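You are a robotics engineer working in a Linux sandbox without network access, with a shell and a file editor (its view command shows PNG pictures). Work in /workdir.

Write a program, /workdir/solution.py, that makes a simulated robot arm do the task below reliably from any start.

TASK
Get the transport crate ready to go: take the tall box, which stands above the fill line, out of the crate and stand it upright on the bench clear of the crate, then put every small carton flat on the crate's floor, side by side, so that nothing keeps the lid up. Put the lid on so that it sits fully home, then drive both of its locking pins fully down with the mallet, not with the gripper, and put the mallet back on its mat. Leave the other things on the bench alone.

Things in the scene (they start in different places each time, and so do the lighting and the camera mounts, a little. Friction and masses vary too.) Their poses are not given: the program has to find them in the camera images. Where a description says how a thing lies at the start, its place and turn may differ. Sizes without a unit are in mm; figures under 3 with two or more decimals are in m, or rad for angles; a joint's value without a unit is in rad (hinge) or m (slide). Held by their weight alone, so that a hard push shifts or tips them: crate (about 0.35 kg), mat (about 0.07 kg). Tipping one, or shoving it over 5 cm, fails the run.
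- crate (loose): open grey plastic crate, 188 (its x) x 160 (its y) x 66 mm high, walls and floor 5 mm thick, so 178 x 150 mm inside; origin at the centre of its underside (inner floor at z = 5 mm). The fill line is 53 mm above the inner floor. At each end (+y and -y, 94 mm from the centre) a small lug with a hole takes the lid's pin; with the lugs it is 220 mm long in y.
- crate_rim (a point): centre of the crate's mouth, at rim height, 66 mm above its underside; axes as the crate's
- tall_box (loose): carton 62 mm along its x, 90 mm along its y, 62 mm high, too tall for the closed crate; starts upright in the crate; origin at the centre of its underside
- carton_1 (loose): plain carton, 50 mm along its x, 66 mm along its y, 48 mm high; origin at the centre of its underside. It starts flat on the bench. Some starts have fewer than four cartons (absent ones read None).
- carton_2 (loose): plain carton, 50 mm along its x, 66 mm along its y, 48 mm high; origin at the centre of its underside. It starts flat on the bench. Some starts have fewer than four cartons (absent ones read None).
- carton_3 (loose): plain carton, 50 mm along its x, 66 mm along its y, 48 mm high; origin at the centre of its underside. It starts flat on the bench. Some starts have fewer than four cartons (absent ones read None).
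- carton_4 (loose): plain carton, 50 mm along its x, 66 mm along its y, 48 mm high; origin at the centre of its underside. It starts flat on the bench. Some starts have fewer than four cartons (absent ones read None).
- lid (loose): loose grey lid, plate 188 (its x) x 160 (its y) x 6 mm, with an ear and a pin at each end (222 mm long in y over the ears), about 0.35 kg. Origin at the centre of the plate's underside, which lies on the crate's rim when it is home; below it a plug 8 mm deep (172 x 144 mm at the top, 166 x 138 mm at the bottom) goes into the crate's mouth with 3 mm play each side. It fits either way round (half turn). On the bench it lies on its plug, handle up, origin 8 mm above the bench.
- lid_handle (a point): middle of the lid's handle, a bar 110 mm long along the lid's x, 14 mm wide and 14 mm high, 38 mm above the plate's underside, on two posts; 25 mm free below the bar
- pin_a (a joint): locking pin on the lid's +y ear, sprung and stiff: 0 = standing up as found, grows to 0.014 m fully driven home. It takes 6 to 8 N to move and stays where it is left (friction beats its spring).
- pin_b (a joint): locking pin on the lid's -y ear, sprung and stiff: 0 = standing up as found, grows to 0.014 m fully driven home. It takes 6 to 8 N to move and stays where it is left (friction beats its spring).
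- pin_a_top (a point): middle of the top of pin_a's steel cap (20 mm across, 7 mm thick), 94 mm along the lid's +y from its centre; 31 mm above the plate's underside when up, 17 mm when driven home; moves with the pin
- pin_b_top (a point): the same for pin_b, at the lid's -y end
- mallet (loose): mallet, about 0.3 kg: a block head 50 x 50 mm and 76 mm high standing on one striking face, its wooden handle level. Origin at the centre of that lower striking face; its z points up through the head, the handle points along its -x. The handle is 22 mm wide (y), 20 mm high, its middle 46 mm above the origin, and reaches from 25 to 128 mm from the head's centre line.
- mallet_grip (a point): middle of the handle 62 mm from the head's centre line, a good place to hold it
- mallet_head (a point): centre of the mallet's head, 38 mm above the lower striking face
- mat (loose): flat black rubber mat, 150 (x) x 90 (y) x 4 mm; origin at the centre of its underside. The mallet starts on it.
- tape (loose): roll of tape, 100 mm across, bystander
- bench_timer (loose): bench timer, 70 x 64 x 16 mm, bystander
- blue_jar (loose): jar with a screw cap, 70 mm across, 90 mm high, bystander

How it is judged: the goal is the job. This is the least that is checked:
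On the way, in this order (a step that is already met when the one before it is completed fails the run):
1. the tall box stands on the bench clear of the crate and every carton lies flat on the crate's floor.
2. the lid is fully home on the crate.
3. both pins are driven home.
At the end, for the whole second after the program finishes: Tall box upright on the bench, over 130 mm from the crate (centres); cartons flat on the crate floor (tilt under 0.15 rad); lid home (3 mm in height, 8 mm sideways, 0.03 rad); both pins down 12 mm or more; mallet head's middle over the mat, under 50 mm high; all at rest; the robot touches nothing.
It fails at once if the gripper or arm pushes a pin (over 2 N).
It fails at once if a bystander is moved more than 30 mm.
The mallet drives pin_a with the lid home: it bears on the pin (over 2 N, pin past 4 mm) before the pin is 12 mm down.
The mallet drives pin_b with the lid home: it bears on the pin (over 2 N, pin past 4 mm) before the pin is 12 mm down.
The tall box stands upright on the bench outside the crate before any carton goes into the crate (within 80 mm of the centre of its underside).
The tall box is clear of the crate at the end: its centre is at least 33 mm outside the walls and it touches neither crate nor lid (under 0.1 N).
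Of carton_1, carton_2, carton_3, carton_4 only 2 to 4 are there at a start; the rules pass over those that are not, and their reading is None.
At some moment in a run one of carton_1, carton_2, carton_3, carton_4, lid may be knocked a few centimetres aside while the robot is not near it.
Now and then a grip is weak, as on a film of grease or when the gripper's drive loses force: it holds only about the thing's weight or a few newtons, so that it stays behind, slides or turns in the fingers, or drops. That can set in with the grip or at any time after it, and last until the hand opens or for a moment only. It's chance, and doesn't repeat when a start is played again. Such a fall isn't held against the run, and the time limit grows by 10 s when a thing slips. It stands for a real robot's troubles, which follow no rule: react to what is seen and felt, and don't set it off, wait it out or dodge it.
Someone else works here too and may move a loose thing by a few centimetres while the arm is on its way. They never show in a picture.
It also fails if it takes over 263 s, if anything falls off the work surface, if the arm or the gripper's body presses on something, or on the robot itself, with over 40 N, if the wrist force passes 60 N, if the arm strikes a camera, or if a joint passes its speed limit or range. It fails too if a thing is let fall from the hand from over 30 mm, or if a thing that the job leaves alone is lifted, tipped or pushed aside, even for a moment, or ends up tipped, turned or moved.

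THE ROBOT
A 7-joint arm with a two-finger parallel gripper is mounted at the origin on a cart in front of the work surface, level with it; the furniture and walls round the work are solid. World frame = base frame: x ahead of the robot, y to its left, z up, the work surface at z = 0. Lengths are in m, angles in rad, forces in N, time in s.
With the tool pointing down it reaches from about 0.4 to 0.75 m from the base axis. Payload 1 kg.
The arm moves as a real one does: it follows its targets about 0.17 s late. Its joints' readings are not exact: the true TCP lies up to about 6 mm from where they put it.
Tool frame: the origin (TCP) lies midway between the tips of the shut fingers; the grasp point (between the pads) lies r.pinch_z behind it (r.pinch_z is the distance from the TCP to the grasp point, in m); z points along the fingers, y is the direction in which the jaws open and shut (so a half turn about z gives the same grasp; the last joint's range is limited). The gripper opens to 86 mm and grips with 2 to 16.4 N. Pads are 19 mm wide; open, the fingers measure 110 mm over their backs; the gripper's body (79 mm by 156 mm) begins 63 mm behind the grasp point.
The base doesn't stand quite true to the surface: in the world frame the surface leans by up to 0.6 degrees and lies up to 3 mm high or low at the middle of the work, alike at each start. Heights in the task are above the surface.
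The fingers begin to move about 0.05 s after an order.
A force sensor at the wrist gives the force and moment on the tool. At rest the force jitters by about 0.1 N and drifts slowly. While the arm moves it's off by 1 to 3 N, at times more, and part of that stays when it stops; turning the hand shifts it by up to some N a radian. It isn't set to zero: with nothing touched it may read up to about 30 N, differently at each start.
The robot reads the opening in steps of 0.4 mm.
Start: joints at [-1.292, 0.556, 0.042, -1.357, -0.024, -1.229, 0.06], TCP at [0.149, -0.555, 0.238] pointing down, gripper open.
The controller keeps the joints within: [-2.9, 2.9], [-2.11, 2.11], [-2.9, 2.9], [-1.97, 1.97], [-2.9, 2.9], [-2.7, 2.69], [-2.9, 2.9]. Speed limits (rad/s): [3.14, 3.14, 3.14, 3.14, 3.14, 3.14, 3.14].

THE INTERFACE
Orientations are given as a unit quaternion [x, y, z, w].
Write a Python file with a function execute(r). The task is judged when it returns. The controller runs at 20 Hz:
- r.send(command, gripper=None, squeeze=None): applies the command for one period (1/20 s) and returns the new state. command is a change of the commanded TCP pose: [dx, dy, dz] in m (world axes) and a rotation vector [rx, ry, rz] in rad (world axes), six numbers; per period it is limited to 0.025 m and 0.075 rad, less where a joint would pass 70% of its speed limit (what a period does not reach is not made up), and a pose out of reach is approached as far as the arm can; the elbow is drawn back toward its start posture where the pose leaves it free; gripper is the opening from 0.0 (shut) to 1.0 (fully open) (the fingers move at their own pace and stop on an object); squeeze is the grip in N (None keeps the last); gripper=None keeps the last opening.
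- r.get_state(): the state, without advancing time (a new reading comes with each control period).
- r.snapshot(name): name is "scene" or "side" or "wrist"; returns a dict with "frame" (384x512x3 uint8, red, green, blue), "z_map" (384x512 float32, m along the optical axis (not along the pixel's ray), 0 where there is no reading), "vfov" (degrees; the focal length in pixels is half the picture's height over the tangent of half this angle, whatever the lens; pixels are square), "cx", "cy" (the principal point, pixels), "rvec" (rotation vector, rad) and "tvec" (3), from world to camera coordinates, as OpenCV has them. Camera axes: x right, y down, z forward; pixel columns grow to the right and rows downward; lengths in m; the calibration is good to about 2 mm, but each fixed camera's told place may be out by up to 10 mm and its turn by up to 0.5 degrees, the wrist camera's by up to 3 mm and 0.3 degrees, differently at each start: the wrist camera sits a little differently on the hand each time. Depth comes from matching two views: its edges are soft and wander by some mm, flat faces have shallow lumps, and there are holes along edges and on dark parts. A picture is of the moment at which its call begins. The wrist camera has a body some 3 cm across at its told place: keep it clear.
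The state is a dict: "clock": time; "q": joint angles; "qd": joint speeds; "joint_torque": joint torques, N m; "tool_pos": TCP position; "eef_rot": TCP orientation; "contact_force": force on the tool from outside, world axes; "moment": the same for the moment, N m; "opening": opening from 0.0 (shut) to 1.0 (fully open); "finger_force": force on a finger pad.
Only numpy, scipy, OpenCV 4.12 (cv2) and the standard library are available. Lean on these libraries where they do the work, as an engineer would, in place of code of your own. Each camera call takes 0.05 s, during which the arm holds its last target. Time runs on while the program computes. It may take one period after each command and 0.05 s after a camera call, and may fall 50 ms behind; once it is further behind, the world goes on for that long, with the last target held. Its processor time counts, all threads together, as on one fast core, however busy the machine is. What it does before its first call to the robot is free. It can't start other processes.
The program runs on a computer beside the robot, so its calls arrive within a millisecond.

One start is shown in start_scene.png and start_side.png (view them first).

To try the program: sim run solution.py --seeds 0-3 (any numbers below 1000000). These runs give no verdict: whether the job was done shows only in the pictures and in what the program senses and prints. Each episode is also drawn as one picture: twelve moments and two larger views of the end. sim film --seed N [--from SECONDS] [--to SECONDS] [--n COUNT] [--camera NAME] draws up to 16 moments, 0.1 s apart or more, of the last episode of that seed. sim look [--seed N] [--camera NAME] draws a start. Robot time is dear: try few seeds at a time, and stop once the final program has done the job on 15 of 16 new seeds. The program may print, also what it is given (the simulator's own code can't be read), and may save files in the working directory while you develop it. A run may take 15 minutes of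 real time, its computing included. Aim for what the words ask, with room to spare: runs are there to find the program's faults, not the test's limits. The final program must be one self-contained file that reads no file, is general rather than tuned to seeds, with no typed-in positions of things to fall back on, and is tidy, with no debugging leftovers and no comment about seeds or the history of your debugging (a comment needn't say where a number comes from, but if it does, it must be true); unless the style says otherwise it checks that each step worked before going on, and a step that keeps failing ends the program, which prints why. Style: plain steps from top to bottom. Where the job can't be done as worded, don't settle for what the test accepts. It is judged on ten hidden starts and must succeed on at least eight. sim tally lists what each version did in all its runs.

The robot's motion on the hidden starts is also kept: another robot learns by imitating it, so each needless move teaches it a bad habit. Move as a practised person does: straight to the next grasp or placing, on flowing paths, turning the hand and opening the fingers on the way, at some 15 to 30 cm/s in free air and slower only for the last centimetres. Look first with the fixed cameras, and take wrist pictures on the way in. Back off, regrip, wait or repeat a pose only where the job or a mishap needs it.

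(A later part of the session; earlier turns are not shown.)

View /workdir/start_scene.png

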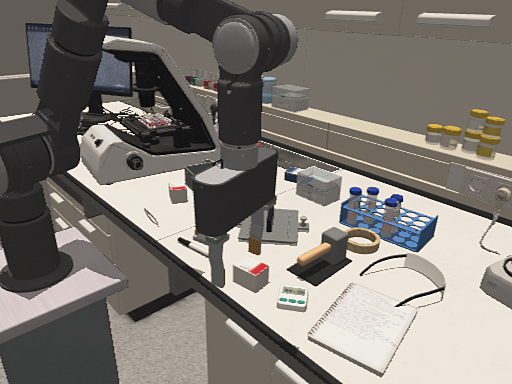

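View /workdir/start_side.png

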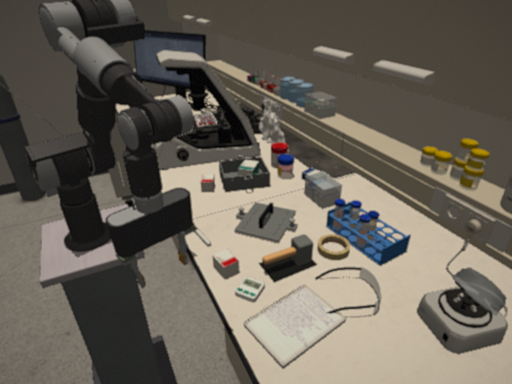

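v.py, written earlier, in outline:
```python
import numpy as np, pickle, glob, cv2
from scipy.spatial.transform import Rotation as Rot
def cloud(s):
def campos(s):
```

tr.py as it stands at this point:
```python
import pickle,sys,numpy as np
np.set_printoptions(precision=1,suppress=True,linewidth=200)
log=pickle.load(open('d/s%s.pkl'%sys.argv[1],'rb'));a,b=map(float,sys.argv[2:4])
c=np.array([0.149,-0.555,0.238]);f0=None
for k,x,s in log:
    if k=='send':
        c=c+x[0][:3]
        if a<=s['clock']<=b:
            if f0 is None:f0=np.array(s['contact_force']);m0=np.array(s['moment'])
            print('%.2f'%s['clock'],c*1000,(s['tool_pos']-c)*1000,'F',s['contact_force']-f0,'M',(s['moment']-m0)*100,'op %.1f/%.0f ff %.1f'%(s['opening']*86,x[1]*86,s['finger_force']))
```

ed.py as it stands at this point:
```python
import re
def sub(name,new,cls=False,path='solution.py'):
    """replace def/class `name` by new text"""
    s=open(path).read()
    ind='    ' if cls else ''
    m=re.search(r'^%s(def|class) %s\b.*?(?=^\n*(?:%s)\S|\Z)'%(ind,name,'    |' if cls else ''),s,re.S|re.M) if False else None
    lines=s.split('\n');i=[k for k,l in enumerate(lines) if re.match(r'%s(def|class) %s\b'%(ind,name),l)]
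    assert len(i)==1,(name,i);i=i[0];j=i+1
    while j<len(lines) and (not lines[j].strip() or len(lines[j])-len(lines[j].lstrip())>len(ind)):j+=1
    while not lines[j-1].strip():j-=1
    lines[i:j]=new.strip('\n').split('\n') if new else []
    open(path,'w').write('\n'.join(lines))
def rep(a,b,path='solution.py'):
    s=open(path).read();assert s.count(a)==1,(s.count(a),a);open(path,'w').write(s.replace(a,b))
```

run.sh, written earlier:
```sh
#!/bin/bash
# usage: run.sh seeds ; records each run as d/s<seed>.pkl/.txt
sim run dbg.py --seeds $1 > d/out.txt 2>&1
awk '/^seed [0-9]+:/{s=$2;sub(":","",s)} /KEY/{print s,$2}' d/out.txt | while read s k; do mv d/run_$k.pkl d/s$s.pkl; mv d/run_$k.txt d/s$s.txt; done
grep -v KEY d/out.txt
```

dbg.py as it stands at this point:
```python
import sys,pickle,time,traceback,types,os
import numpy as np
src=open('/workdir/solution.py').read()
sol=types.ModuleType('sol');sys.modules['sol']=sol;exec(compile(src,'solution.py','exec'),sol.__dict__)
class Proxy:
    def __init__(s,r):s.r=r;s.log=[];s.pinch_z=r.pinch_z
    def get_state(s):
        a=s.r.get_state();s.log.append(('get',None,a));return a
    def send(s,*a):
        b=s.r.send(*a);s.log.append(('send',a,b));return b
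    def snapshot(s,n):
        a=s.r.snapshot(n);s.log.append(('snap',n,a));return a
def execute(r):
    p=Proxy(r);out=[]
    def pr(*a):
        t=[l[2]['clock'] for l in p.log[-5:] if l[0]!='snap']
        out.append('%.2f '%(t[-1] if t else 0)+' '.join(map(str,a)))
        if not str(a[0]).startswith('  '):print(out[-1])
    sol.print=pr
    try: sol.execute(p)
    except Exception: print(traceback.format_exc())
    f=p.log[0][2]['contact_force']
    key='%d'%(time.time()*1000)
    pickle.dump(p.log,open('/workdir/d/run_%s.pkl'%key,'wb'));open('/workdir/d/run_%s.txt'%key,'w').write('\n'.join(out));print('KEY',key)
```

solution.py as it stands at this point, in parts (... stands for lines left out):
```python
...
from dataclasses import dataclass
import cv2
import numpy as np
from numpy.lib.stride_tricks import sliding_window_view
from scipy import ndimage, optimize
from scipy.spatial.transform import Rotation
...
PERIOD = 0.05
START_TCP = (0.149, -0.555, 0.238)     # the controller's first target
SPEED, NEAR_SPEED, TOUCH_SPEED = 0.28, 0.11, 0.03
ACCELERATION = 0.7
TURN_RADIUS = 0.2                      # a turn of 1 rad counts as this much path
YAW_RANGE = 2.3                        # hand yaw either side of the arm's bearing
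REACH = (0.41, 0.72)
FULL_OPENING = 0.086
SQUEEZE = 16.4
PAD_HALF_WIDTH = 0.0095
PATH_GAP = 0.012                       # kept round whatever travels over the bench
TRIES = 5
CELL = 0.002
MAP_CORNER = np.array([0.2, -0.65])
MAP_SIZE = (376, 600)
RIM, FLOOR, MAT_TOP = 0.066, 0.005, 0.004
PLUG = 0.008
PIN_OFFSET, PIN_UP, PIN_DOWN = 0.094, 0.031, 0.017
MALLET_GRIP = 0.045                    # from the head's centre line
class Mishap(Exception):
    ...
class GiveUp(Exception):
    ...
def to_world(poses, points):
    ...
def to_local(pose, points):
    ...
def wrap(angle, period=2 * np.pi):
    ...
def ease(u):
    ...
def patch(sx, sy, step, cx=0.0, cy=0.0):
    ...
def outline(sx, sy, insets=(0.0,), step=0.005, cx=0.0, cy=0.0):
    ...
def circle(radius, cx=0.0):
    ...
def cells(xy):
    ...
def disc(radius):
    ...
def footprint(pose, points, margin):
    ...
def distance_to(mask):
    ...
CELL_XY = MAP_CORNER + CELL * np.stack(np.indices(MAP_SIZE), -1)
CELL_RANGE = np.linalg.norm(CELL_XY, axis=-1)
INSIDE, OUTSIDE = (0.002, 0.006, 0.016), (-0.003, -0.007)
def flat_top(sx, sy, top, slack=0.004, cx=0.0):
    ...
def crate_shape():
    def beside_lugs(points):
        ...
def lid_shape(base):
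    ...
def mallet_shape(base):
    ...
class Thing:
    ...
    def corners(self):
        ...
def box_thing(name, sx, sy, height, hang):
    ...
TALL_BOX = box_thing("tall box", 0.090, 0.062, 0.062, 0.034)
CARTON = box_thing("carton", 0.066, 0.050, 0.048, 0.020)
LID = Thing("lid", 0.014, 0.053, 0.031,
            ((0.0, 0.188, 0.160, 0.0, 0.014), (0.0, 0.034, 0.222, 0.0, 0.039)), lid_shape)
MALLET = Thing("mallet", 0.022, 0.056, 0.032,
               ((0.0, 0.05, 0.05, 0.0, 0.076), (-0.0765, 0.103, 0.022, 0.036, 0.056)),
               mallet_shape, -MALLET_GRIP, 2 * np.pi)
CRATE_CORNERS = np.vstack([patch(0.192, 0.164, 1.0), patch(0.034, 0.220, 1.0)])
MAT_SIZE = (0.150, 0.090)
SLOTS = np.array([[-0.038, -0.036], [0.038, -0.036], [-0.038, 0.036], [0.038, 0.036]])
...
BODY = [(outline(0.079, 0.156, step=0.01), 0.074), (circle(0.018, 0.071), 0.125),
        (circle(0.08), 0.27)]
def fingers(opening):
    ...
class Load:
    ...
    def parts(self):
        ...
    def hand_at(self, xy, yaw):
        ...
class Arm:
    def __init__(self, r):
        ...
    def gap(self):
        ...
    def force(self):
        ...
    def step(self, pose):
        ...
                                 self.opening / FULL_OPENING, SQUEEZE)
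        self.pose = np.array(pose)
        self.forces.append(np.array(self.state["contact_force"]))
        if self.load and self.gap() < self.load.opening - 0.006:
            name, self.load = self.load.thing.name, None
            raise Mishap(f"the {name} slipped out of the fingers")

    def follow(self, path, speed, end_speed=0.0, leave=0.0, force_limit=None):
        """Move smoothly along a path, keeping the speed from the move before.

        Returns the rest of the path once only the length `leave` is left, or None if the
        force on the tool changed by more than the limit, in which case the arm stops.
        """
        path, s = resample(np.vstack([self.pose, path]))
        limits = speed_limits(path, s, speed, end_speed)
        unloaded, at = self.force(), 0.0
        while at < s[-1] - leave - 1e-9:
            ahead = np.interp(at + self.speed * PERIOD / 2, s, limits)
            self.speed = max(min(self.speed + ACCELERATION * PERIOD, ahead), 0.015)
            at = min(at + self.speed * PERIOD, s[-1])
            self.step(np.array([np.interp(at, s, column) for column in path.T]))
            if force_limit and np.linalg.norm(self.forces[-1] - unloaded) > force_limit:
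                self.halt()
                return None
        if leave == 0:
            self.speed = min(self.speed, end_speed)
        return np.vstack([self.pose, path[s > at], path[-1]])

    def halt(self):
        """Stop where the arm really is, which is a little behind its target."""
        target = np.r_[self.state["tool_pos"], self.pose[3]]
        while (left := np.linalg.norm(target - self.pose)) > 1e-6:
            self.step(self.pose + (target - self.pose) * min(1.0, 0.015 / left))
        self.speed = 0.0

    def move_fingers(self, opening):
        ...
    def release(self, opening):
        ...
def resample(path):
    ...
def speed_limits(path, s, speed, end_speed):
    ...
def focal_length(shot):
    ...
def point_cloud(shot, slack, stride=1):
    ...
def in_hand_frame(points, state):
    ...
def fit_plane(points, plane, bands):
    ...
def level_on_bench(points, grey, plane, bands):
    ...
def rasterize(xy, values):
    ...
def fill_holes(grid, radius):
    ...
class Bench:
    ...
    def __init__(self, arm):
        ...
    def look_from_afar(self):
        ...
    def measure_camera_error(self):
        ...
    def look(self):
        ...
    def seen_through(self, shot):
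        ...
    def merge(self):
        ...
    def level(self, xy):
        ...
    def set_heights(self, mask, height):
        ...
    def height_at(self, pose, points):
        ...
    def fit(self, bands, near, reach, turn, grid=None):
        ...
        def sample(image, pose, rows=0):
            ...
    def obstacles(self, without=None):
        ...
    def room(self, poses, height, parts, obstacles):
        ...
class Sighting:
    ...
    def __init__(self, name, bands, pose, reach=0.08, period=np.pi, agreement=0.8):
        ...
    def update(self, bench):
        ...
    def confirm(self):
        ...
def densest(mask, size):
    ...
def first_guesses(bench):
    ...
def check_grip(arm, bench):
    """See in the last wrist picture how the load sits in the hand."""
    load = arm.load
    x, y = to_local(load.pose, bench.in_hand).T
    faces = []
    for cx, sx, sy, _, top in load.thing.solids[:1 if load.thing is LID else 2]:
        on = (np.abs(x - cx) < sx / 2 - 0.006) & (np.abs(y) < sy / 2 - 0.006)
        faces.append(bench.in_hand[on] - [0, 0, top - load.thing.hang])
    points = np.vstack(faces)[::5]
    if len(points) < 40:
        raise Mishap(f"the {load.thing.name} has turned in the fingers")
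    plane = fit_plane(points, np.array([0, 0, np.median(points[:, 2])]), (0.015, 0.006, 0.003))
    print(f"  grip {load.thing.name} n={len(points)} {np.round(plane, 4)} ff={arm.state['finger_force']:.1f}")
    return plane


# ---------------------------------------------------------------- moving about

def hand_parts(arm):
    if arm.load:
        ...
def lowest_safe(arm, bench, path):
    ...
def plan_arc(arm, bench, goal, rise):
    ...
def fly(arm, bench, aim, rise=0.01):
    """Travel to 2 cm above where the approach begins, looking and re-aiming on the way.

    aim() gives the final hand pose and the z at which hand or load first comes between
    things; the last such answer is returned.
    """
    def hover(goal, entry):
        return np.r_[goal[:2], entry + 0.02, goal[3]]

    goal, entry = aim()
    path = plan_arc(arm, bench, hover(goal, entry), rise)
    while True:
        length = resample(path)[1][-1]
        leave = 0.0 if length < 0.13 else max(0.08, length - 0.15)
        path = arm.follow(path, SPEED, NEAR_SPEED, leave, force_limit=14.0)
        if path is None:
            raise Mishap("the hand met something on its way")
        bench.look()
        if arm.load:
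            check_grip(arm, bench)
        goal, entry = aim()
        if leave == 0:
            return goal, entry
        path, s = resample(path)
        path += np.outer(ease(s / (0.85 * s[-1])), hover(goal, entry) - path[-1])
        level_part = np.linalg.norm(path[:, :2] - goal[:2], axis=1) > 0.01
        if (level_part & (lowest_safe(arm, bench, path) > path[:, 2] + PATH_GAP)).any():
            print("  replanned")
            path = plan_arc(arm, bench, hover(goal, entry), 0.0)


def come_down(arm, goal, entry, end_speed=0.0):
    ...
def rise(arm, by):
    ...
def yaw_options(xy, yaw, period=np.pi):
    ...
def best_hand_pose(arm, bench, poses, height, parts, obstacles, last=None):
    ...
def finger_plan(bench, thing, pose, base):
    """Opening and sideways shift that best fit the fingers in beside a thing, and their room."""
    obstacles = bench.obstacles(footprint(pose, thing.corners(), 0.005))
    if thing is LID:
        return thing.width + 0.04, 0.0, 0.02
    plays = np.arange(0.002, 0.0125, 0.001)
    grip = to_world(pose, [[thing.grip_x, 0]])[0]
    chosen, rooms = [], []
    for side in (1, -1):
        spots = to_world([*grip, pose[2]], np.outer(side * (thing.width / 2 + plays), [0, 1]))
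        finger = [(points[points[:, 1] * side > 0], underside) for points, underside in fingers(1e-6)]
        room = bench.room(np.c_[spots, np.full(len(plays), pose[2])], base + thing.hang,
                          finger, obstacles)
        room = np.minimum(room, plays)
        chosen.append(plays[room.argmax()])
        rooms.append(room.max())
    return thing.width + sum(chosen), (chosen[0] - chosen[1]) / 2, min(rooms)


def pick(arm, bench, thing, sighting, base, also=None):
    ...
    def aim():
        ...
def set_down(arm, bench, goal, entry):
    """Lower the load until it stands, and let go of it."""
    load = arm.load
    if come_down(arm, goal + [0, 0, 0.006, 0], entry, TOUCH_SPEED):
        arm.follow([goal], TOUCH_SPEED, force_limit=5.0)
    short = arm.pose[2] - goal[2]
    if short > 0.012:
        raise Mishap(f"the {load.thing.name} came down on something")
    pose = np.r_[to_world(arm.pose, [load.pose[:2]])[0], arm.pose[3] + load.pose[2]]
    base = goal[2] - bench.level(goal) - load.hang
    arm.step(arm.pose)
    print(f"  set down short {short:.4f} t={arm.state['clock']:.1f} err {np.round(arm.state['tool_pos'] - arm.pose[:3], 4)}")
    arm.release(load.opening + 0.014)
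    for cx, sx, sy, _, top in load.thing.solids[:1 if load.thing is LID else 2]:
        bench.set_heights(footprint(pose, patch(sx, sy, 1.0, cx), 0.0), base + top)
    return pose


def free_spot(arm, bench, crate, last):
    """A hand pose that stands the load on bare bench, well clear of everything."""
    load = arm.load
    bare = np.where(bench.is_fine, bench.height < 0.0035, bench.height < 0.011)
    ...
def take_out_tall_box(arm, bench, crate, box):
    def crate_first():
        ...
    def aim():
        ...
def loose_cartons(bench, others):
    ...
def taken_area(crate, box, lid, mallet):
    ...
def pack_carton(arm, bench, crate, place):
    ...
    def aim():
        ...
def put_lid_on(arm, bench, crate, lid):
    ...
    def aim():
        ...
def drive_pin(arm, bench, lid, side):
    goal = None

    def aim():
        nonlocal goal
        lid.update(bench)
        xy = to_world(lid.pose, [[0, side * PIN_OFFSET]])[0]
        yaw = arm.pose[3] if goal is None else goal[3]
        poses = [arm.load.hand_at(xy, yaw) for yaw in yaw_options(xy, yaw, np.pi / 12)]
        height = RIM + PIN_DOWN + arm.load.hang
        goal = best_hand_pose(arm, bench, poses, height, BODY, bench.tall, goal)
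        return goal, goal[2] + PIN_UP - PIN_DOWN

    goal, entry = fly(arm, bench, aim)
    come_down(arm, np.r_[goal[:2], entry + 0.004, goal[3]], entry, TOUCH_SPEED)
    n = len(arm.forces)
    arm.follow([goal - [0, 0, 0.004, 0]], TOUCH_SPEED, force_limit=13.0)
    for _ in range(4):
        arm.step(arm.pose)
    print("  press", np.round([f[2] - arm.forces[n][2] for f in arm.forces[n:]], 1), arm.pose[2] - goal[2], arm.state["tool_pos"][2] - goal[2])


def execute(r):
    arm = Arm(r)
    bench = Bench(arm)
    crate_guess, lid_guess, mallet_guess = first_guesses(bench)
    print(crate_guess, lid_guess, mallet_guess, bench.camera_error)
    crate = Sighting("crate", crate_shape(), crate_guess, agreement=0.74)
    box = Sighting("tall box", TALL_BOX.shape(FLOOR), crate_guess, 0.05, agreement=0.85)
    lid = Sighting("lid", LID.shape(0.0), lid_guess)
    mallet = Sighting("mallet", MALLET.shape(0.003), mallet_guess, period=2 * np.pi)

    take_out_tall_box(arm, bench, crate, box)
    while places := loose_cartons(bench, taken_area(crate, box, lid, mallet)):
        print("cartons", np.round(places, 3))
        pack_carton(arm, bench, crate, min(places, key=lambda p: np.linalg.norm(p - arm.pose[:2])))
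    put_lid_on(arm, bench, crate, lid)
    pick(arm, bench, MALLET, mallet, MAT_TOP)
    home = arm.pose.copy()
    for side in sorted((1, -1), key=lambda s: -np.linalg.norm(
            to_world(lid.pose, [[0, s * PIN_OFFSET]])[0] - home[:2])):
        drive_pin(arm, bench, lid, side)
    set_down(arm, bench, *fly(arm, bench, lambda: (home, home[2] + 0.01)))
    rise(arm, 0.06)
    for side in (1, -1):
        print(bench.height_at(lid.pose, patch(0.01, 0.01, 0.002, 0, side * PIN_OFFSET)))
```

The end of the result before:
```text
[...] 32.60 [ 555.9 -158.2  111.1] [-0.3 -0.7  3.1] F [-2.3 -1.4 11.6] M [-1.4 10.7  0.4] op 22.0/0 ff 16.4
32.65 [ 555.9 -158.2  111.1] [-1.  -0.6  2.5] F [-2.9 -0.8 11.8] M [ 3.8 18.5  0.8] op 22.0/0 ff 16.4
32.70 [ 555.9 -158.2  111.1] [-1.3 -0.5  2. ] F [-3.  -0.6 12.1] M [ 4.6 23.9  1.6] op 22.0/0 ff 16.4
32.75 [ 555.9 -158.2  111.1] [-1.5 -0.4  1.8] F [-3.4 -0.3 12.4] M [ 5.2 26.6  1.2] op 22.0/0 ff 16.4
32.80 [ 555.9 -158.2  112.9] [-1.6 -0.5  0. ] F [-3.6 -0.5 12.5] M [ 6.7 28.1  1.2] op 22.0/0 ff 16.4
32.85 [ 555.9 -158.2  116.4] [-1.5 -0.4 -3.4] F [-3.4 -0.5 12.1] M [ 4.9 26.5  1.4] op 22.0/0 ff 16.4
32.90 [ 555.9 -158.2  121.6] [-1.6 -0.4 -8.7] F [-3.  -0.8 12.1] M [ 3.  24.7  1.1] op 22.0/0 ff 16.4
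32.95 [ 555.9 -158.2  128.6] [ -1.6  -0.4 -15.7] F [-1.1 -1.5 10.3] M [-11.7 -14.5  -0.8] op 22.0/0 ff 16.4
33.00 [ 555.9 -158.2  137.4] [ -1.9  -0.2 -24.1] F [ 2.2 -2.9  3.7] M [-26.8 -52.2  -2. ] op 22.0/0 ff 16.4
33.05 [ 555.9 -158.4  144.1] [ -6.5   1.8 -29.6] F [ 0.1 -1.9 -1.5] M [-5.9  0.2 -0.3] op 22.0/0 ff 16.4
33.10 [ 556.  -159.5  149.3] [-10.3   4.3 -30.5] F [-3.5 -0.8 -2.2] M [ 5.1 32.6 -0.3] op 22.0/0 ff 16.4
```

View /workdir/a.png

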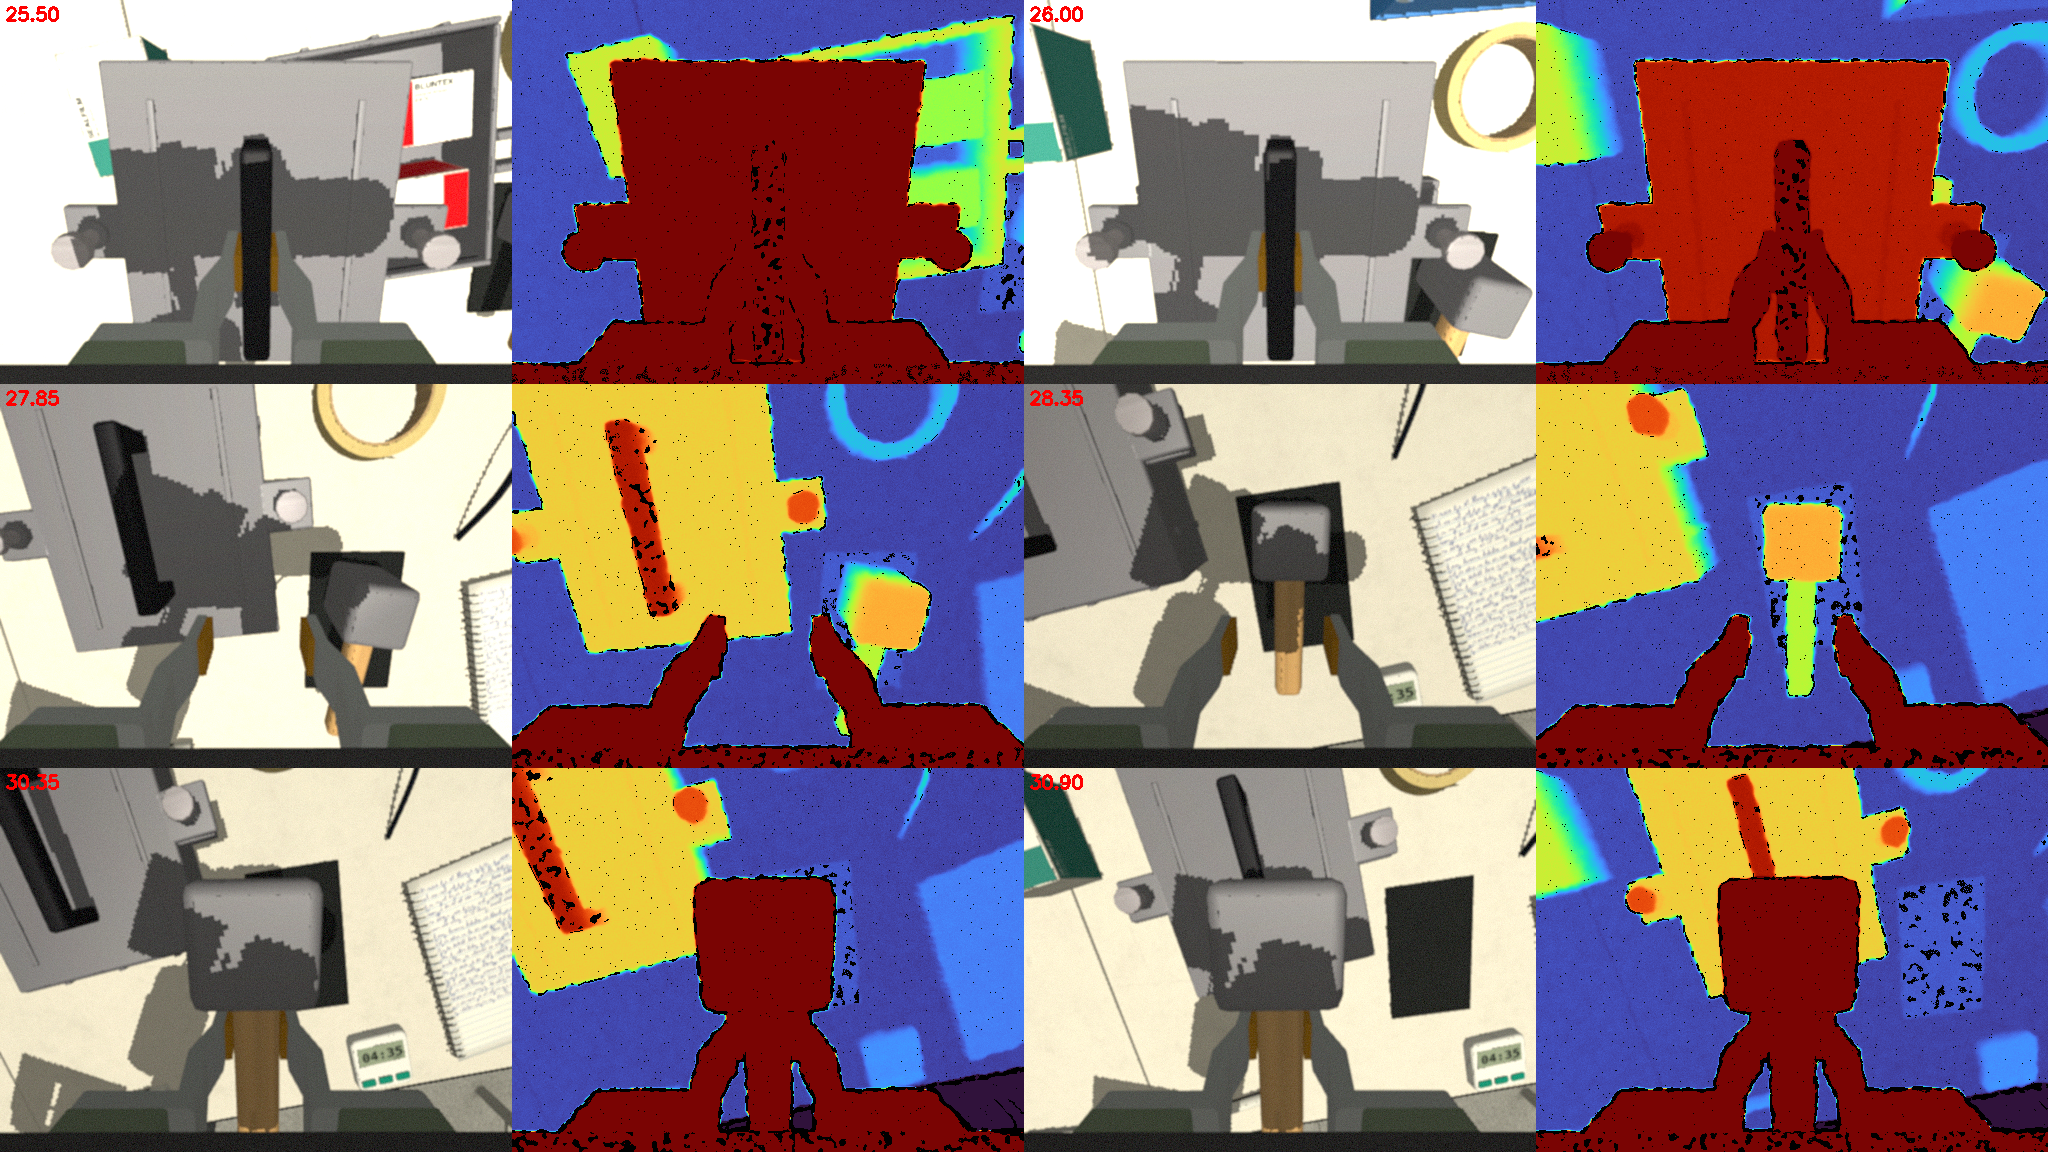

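```bash
cd /workdir; cat > t.py <<'E'
import pickle,numpy as np
import solution as S
from v import cloud
np.set_printoptions(precision=1,suppress=True,linewidth=200)
log=pickle.load(open('d/s3.pkl','rb'))
for k,x,s in log:
    if k!='snap':t=s['clock'];st=s
    elif x=='wrist' and (17.5<t<18.5 or 22<t<31.5):
        P,m=cloud(s);P=P[m];
        pose=np.array([0.6013,-0.26,0.035]) if not 22<t<23 else np.array([0.563,0.13,-0.71])
        L=S.to_local(pose,P)
        o=[]
        for (a,b,c,d) in [(-.07,-.05,-.06,-.03),(-.07,-.05,.03,.06),(.05,.07,-.06,-.03),(.05,.07,.03,.06),(-.04,.04,-.004,.004),(-.004,.004,.09,.098),(-.004,.004,-.098,-.09),(-.093,-.09,-.05,.05),(.09,.093,-.05,.05),(-.08,-.03,.076,.079),(-.01,.01,.105,.109),(-.16,-.11,0,.06),(.11,.16,-.06,.06)]:
            q=P[(L[:,0]>a)&(L[:,0]<b)&(L[:,1]>c)&(L[:,1]<d),2];o.append(np.percentile(q,70)*1000 if len(q)>5 else np.nan)
        print('%.2f %.1f'%(t,st['tool_pos'][2]*1000),np.array(o))
E
python3 t.py; python3 tr.py 3 23 23.9; sim film --seed 3 --from 26.4 --to 27.1 --n 8 --camera wrist
```

```text
17.85 129.7 [224.3 129.8   5.6   nan 141.7  69.3  37.2 204.5  65.5  64.7  55.9  -0.1   3.3]
18.40 114.2 [ 52.8   5.1 202.3  83.5 139.8   nan   0.4  53.6  64.9  63.3  48.4  -0.6   0.7]
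22.50 94.7 [ 16.1  16.9  15.8  16.5 192.   41.9  39.9  15.8  15.5  16.3  17.6   2.5   1.8]
24.40 129.6 [nan nan nan nan nan nan nan nan nan nan nan nan nan]
25.00 141.0 [ nan  5.1  nan  5.7 15.3  nan  nan 52.8  nan 64.7 97.9 -0.2  nan]
25.50 141.4 [ 53.3 124.7  53.3 124.6 138.4 164.8   nan  64.7  66.  128.2 169.9  68.    0.4]
26.00 128.2 [111.8 112.  111.5 111.6 153.1 136.3 135.5 111.8 107.1 111.8 124.4   nan   0.3]
27.85 134.6 [176.9  72.6  72.5  72.7 110.9   nan  97.2  70.1  72.2  69.2   nan   3.9   nan]
28.35 119.8 [72.3  nan  nan  nan 72.2  nan 97.1 71.3  nan  nan  nan  0.2  nan]
30.35 153.0 [72.3 72.5  nan  nan 89.1  nan 97.1 71.3  nan 68.5  nan  0.1  nan]
30.90 171.6 [268.8 255.   72.5  73.  214.5  97.9  96.8 195.1   nan  67.4  83.2 195.3   nan]
31.40 164.7 [ 72.2  73.1  72.6  73.  110.4 208.4  95.6  69.2  72.8 236.8 207.4   0.2  10.4]
23.00 [563.1 130.3  33.7] [-0.1 -1.   9.7] F [0. 0. 0.] M [0. 0. 0.] op 54.1/54 ff 0.0
23.05 [563.1 130.3  32.9] [-0.6 -1.   6.5] F [-0.6  0.4  0.4] M [-2.4  0.5  0. ] op 54.1/54 ff 0.0
23.10 [563.1 130.3  32.6] [-0.6 -0.9  4.2] F [-1.1  0.8  0.3] M [-0.8  0.9 -0.6] op 54.1/54 ff 0.0
23.15 [563.1 130.3  32.6] [-0.4 -0.7  2.7] F [-0.2  0.4  0.6] M [-0.3 -1.6 -0.5] op 54.1/0 ff 0.0
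23.20 [563.1 130.3  32.6] [-0.4 -0.6  1.8] F [-0.3  0.6  0.8] M [-0.6 -0.1 -0.4] op 50.2/0 ff 0.0
23.25 [563.1 130.3  32.6] [-0.7 -0.6  1.1] F [-0.4  0.7  0.8] M [-0.9  0.3  0. ] op 42.6/0 ff 0.0
23.30 [563.1 130.3  32.6] [-0.8 -0.7  0.7] F [0.  0.5 0.6] M [ 0.4  0.  -0.7] op 34.3/0 ff 0.0
23.35 [563.1 130.3  32.6] [-1.1 -0.7  0.5] F [-0.2  0.3  0.9] M [-0.3 -0.  -0.8] op 25.3/0 ff 0.0
23.40 [563.1 130.3  32.6] [-1.5 -0.7  0.3] F [-0.2  0.2  0.8] M [-1.1  0.2  0.3] op 16.2/0 ff 0.0
23.45 [563.1 130.3  32.6] [-1.3 -0.6  0.2] F [-0.2  0.7  1.5] M [ 8.7 -8.  -3.1] op 14.1/0 ff 16.4
23.50 [563.1 130.3  32.6] [-1.3 -0.6  0.2] F [0.5 0.6 1.5] M [ 10.7 -17.9  -3.6] op 14.1/0 ff 16.4
23.55 [563.1 130.3  34.4] [-1.3 -0.6 -1.6] F [0.4 0.7 1.4] M [  8.8 -14.9  -4.2] op 14.1/0 ff 16.4
23.60 [563.1 130.3  37.9] [-1.3 -0.6 -5.1] F [0.1 0.4 0. ] M [  5.1 -13.4  -3.5] op 14.1/0 ff 16.4
23.65 [563.1 130.3  43.1] [ -1.4  -0.5 -10.3] F [ 0.8  0.5 -2.3] M [  5.7 -21.   -3.6] op 14.1/0 ff 16.4
23.70 [563.1 130.3  50.1] [ -2.5  -0.7 -17.1] F [-0.1  0.5 -2.7] M [  7.9 -21.9  -1.7] op 14.1/0 ff 16.4
23.75 [563.1 130.3  58.9] [ -4.4  -0.9 -24.7] F [ 0.4  0.3 -4.9] M [ -0.  -10.9   0.3] op 14.1/0 ff 16.4
23.80 [563.1 130.3  69.4] [ -6.6  -1.2 -31.4] F [-1.4  1.1 -6.2] M [ 0.1 11.7 -0.5] op 14.1/0 ff 16.4
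23.85 [563.1 130.3  81.6] [ -6.5  -1.4 -36.2] F [-1.6  1.1 -5.6] M [-2.9 13.6 -0.1] op 14.1/0 ff 16.4
23.90 [563.1 130.3  91.9] [ -3.9  -1.  -36.3] F [ 0.2  1.5 -3.5] M [ 0.7 -4.7 -0.2] op 14.1/0 ff 16.4
picture: /workdir/pics/part_1_3.png
```

View /workdir/pics/part_1_3.png

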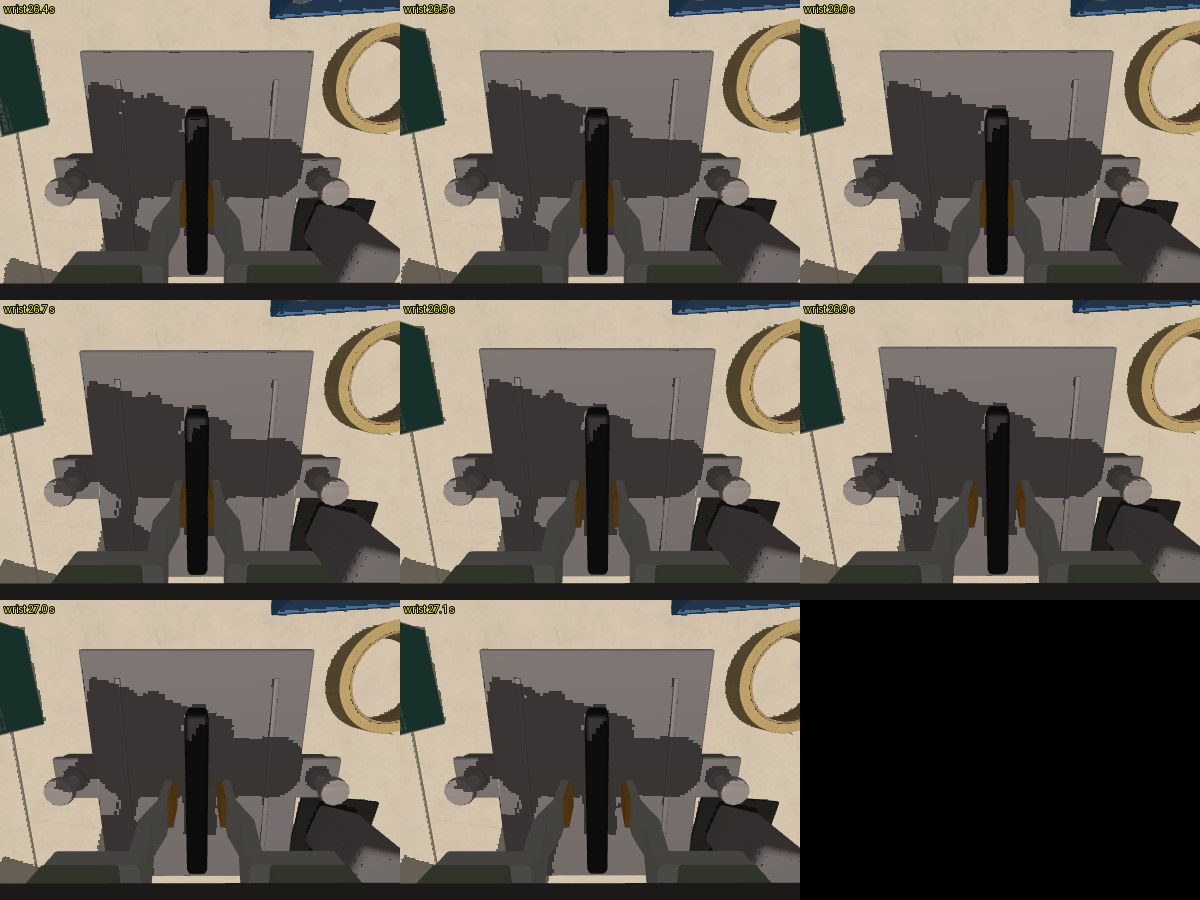

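```bash
cd /workdir; sim film --seed 3 --from 25.7 --to 26.5 --n 9 --camera wrist
```

View /workdir/pics/part_2_3.png

```text
picture: /workdir/pics/part_2_3.png
```

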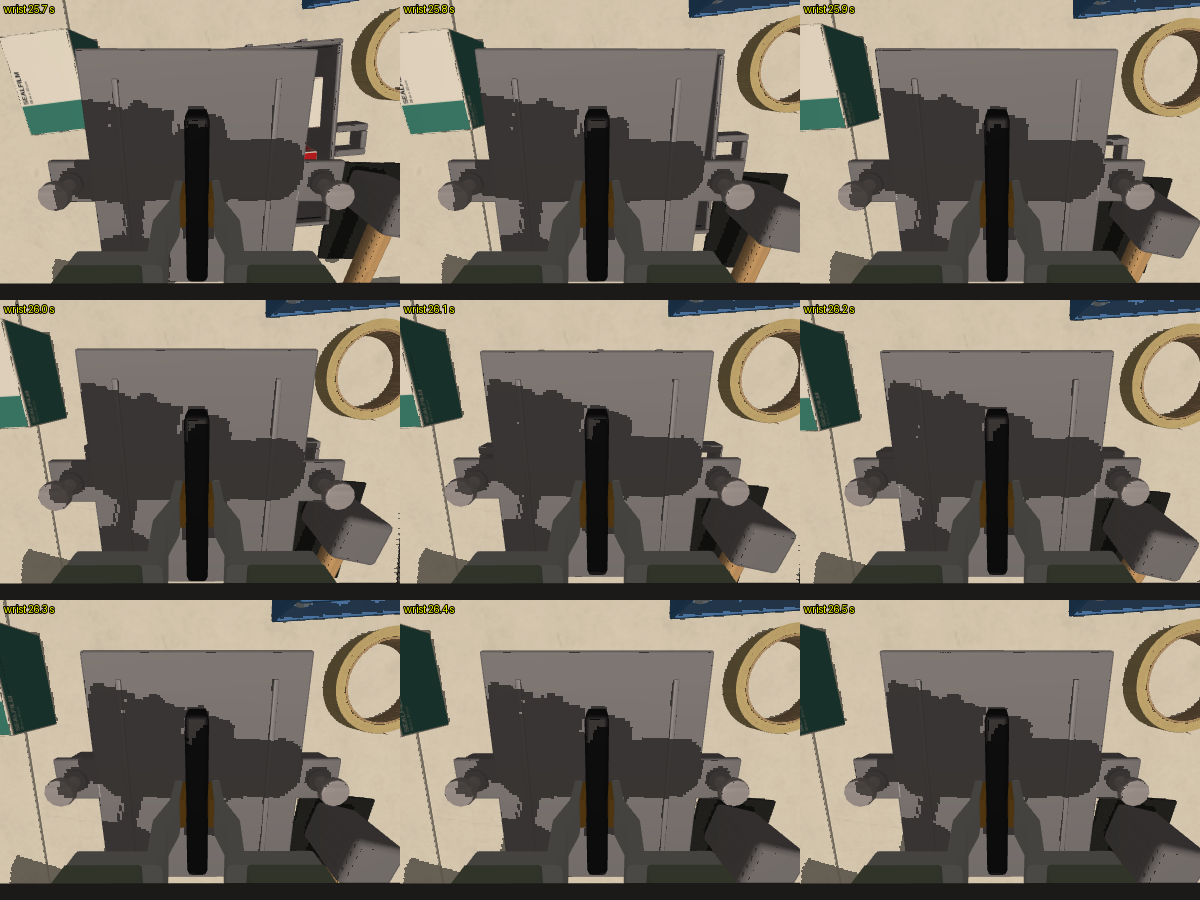

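```bash
cd /workdir; cat > e1.py <<'E'
from ed import *
sub('follow','''
    def follow(self, path, speed, end_speed=0.0, leave=0.0, force_limit=None):
        """Move smoothly along a path, keeping the speed from the move before.

        Returns the rest of the path once only the length `leave` is left, or None if the tool
        was pushed up or aside by more than the force limit, in which case the arm stops.
        """
        path, s = resample(np.vstack([self.pose, path]))
        limits = speed_limits(path, s, speed, end_speed)
        unloaded, at = self.force(), 0.0
        while at < s[-1] - max(leave, end_speed * PERIOD):
            ahead = np.interp(at + self.speed * PERIOD / 2, s, limits)
            self.speed = max(min(self.speed + ACCELERATION * PERIOD, ahead), 0.015)
            at = min(at + self.speed * PERIOD, s[-1])
            self.step(np.array([np.interp(at, s, column) for column in path.T]))
            fx, fy, fz = self.forces[-1] - unloaded
            if force_limit and max(fz, np.hypot(fx, fy) - 2.0) > force_limit:
                self.halt()
                return None
        if at == s[-1]:
            self.speed = 0.0
        return np.vstack([self.pose, path[s > at], path[-1]])
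''',True)
rep('''        target = np.r_[self.state["tool_pos"], self.pose[3]]
''','''        target = np.r_[self.state["tool_pos"], self.pose[3]]
        if np.linalg.norm(target[:2] - self.pose[:2]) < 0.004:
            target[:2] = self.pose[:2]
''')
rep('''    obstacles = bench.obstacles(footprint(pose, thing.corners(), 0.005))
    if thing is LID:
        return thing.width + 0.04, 0.0, 0.02
''','''    if thing is LID:
        return thing.width + 0.03, 0.0, 0.02
    obstacles = np.where(footprint(pose, thing.corners(), 0.005), 0, bench.fine)
''')
rep('''        leave = 0.0 if length < 0.13 else max(0.08, length - 0.15)
''','''        leave = 0.0 if length < 0.13 else max(0.08, length - stretch)
        stretch = 0.16
''')
rep('''    path = plan_arc(arm, bench, hover(goal, entry), rise)
''','''    path = plan_arc(arm, bench, hover(goal, entry), rise)
    stretch = 0.06 if arm.load else 0.16
''')
rep('''    print(f"  grip {load.thing.name} n={len(points)} {np.round(plane, 4)} ff={arm.state['finger_force']:.1f}")
    return plane
''','''    print(f"  grip {load.thing.name} n={len(points)} {np.round(plane, 4)} ff={arm.state['finger_force']:.1f}")
    tilt = np.hypot(*plane[:2])
    if abs(load.thing.hang - plane[2] - load.hang) > 0.002 or tilt > 0.03:
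        print("SLID", load.thing.name, np.round(plane, 4), arm.state['finger_force'])
    load.hang = load.thing.hang - plane[2]
    if tilt > 0.15:
        raise Mishap(f"the {load.thing.name} has turned in the fingers")
''')
rep('''    if come_down(arm, goal + [0, 0, 0.006, 0], entry, TOUCH_SPEED):
        arm.follow([goal], TOUCH_SPEED, force_limit=5.0)
    short = arm.pose[2] - goal[2]
    if short > 0.012:
        raise Mishap(f"the {load.thing.name} came down on something")
    pose = np.r_[to_world(arm.pose, [load.pose[:2]])[0], arm.pose[3] + load.pose[2]]
    base = goal[2] - bench.level(goal) - load.hang
    arm.step(arm.pose)
''','''    base = goal[2] - bench.level(goal) - load.hang
    if come_down(arm, goal + [0, 0, 0.006, 0], entry, TOUCH_SPEED):
        arm.follow([goal - [0, 0, 0.001, 0]], TOUCH_SPEED, force_limit=8.0)
    short = arm.pose[2] - goal[2]
    if short > 0.003:
        print("SHORT", short)
        bench.look()
        check_grip(arm, bench)
        if arm.pose[2] - bench.level(goal) - load.hang - base > 0.004:
            raise Mishap(f"the {load.thing.name} came down on something")
    pose = np.r_[to_world(arm.pose, [load.pose[:2]])[0], arm.pose[3] + load.pose[2]]
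    arm.step(arm.pose)
''')
rep('''    arm.follow([goal - [0, 0, 0.004, 0]], TOUCH_SPEED, force_limit=13.0)
    for _ in range(4):
        arm.step(arm.pose)
    print("  press",''','''    arm.follow([goal - [0, 0, 0.009, 0]], TOUCH_SPEED, force_limit=11.5)
    print("press",''')
rep('np.round([f[2] - arm.forces[n][2] for f in arm.forces[n:]], 1),','np.round([f[2] - arm.forces[n][2] for f in arm.forces[n:]], 0).tolist(),')
rep('''    rise(arm, 0.06)
''','''    rise(arm, 0.06)
    bench.look()
''')
rep('''        print("cartons", np.round(places, 3))''','''        print("  cartons", np.round(places, 3).tolist())''')
E
python3 e1.py; sed -i 's/except Exception: print(traceback.format_exc())/except Exception as e:\n        print(traceback.format_exc() if not isinstance(e,(sol.Mishap,sol.GiveUp)) else "MISHAP %s %.2f"%(e,r.get_state()["clock"]))\n        for _ in range(20):p.send(np.zeros(6),None,None)\n        p.snapshot("wrist")/' dbg.py; ./run.sh 0-4
```

```text
seed 0: stopped at 55.15 s: the program stopped with an error, or used up its computing time (55.15 s)
  peaks (forces smoothed over 0.04 s; joint_speed as a share of its limit): {'wrist_N': 9.55, 'joint_speed': 0.36}; upsets: ['carton_2 knocked at 46.3 s']
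  printed:
    Traceback (most recent call last):
      File "/workdir/dbg.py", line 27, in execute
    OSError: [Errno 27] File too large
    0.10 [0.612 0.124 0.   ] [ 0.61  -0.222  0.   ] [ 0.542 -0.412  0.   ] [-0.00193528 -0.0023264   0.        ]
    12.45 SLID carton [0.0074 0.009  0.0025] 16.395447850227356
    50.85 press [0.0, 0.0, 0.0, 0.0, 0.0, 1.0, 5.0, 5.0, 7.0, 7.0, 7.0, 7.0, 7.0, 7.0, 8.0, 8.0, 10.0, 11.0, 13.0, 12.0] -0.002759505413902519 -0.004200117144023144
    51.40 SLID mallet [0.1359 0.0024 0.0004] 16.399461328983307
    51.80 SLID mallet [0.1351 0.0068 0.0004] 16.39912337064743
    52.20 SLID mallet [0.1366 0.0039 0.0004] 16.39864593744278
    53.50 press [0.0, -0.0, 0.0, 0.0, 0.0, 0.0, 1.0, 1.0, 5.0, 7.0, 8.0, 7.0, 7.0, 8.0, 8.0, 8.0, 8.0, 8.0, 12.0, 12.0] -0.008999999999999994 -0.004616384276313154
    54.05 SLID mallet [0.2077 0.0053 0.0011] 16.396981179714203
    MISHAP the mallet has turned in the fingers 54.10
seed 1: ran (41.15 s)
  peaks (forces smoothed over 0.04 s; joint_speed as a share of its limit): {'wrist_N': 10.2, 'joint_speed': 0.36}
  printed:
    0.10 [ 0.518 -0.224  0.   ] [0.504 0.152 0.   ] [ 0.48  -0.436  0.   ] [-0.00125704  0.00089984  0.        ]
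    33.90 press [0.0, -0.0, -0.0, -0.0, -0.0, -0.0, -0.0, 6.0, 7.0, 6.0, 5.0, 6.0, 7.0, 6.0, 7.0, 7.0, 9.0, 8.0, 9.0, 10.0, 10.0] -0.008999999999999994 -0.004010178393459046
    34.45 SLID mallet [-0.1116 -0.0172 -0.0008] 16.39855295419693
    34.90 SLID mallet [-0.1113 -0.0067 -0.0009] 16.39810860157013
    35.30 SLID mallet [-0.1085 -0.008  -0.0011] 16.397535502910614
    36.60 press [0.0, 0.0, 1.0, 0.0, 0.0, -0.0, 0.0, 1.0, 0.0, 0.0, 5.0, 6.0, 6.0, 6.0, 6.0, 7.0, 7.0, 8.0, 7.0, 7.0, 10.0] -0.008999999999999994 -0.004631472329546235
    37.15 SLID mallet [-0.1269 -0.0223 -0.0008] 16.400385797023773
    37.65 SLID mallet [-0.1254  0.0114 -0.0009] 16.39995664358139
    38.00 SLID mallet [-0.1251 -0.001  -0.001 ] 16.40032947063446
    39.80 0.08319975435733795
    39.80 0.0832516998052597
seed 2: stopped at 50.95 s: the program stopped with an error, or used up its computing time (50.95 s)
  peaks (forces smoothed over 0.04 s; joint_speed as a share of its limit): {'wrist_N': 10.32, 'joint_speed': 0.28}; upsets: ['carton_1 was moved 19 mm at 16.0 s']
  printed:
    Traceback (most recent call last):
      File "/workdir/dbg.py", line 27, in execute
    OSError: [Errno 27] File too large
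    0.10 [0.644 0.172 0.   ] [ 0.618 -0.182  0.   ] [ 0.524 -0.388  0.   ] [-0.0020459  -0.00151288  0.        ]
    43.70 press [0.0, 0.0, 1.0, 1.0, 1.0, 1.0, 3.0, 6.0, 8.0, 8.0, 8.0, 8.0, 8.0, 8.0, 8.0, 9.0, 9.0, 12.0, 14.0, 14.0] -0.0025650759422005676 -0.0035187004851778697
    44.25 SLID mallet [ 0.0933 -0.0023 -0.0011] 16.396889090538025
    44.65 SLID mallet [ 0.0943  0.0012 -0.0011] 16.396418809890747
    45.05 SLID mallet [ 0.095   0.0018 -0.0011] 16.395967304706573
    46.35 press [0.0, -0.0, -1.0, 0.0, 0.0, 1.0, 1.0, 0.0, 4.0, 7.0, 7.0, 7.0, 7.0, 7.0, 8.0, 8.0, 8.0, 8.0, 10.0, 12.0] -0.008999999999999994 -0.004457691239290532
    46.90 SLID mallet [ 0.143  -0.0021 -0.0006] 16.39449119567871
    47.55 SLID mallet [ 0.1455 -0.0014 -0.0007] 16.39439821243286
    48.20 SLID mallet [ 0.1454 -0.0007 -0.0007] 16.39391541481018
    48.70 SLID mallet [ 0.1456  0.0017 -0.0007] 16.39368027448654
    49.10 SLID mallet [ 0.1447 -0.0009 -0.0007] 16.39359086751938
    50.90 0.08334006369113922
    50.90 0.08319330960512161
seed 3: ran (41.08 s, 0.12 s of it while the program computed)
  peaks (forces smoothed over 0.04 s; joint_speed as a share of its limit): {'wrist_N': 10.33, 'joint_speed': 0.37}; upsets: ['carton_1 was moved 25 mm at 2.9 s', 'lid knocked at 37.5 s']
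  printed:
    0.10 [ 0.622 -0.248  0.   ] [0.57 0.11 0.  ] [ 0.52  -0.418  0.   ] [-0.00015351 -0.00142367  0.        ]
    33.70 press [0.0, -0.0, -0.0, -0.0, 0.0, 0.0, 4.0, 6.0, 7.0, 6.0, 6.0, 7.0, 7.0, 7.0, 7.0, 8.0, 11.0, 11.0, 13.0, 13.0] -0.0026411761839472137 -0.004012336619269696
    34.25 SLID mallet [ 1.233e-01  4.000e-04 -1.000e-04] 16.40034645795822
    34.65 SLID mallet [ 1.221e-01  2.500e-03 -1.000e-04] 16.400052309036255
    35.05 SLID mallet [ 1.228e-01  1.000e-03 -1.000e-04] 16.4001327753067
    36.35 press [0.0, -0.0, -0.0, 0.0, -0.0, 0.0, 0.0, -0.0, 1.0, 4.0, 6.0, 7.0, 7.0, 6.0, 7.0, 7.0, 7.0, 7.0, 9.0, 11.0] -0.008999999999999994 -0.004217230891612245
    36.90 SLID mallet [0.1482 0.0006 0.    ] 16.398274898529053
    37.40 SLID mallet [1.47e-01 3.40e-03 1.00e-04] 16.398079097270966
    37.80 SLID mallet [1.446e-01 2.400e-03 1.000e-04] 16.398123800754547
    39.60 0.08339309692382812
    39.60 0.0833146870136261
seed 4: stopped at 42.70 s: the program stopped with an error, or used up its computing time (42.7 s)
  peaks (forces smoothed over 0.04 s; joint_speed as a share of its limit): {'wrist_N': 10.55, 'joint_speed': 0.38}
  printed:
    Traceback (most recent call last):
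      File "/workdir/dbg.py", line 27, in execute
    OSError: [Errno 27] File too large
    0.10 [0.552 0.204 0.   ] [ 0.576 -0.19   0.   ] [ 0.486 -0.338  0.   ] [ 0.00076231 -0.00125027  0.        ]
    12.35 SLID carton [ 0.023   0.0027 -0.005 ] 16.399542689323425
    35.55 press [0.0, 0.0, 0.0, 1.0, -0.0, -0.0, -1.0, 0.0, 5.0, 7.0, 7.0, 7.0, 7.0, 7.0, 7.0, 7.0, 7.0, 9.0, 10.0, 11.0, 11.0] -0.008999999999999994 -0.004171635095855733
    36.10 SLID mallet [-0.0859  0.0078 -0.001 ] 16.400254368782043
    36.55 SLID mallet [-0.082  -0.0142 -0.0011] 16.400358080863953
    36.95 SLID mallet [-0.083   0.0032 -0.0011] 16.400248110294342
    38.25 press [0.0, -1.0, -1.0, -0.0, -0.0, 0.0, -0.0, -0.0, -0.0, 5.0, 6.0, 6.0, 6.0, 6.0, 7.0, 7.0, 7.0, 8.0, 8.0, 9.0, 9.0] -0.008999999999999994 -0.004843318997228743
    38.80 SLID mallet [-0.1298  0.0073 -0.0008] 16.39904022216797
    39.45 SLID mallet [-0.1293  0.0218 -0.0008] 16.399064362049103
    40.10 SLID mallet [-0.1304  0.0342 -0.0008] 16.39910727739334
    40.50 SLID mallet [-0.1309 -0.0105 -0.0008] 16.39916181564331
    40.90 SLID mallet [-0.1284 -0.0033 -0.0009] 16.399280726909637
    42.65 0.07598220556974411
    42.65 0.09683617204427719
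seed 0 drawn, picture: /workdir/pics/film_30_0.png
seed 1 drawn, picture: /workdir/pics/film_30_1.png
seed 2 drawn, picture: /workdir/pics/film_30_2.png
seed 3 drawn, picture: /workdir/pics/film_30_3.png
seed 4 drawn, picture: /workdir/pics/film_30_4.png
5 run
mv: cannot stat 'd/run_.pkl': No such file or directory
mv: cannot stat 'd/run_.txt': No such file or directory
mv: cannot stat 'd/run_.pkl': No such file or directory
mv: cannot stat 'd/run_.txt': No such file or directory
mv: cannot stat 'd/run_.pkl': No such file or directory
mv: cannot stat 'd/run_.txt': No such file or directory
```

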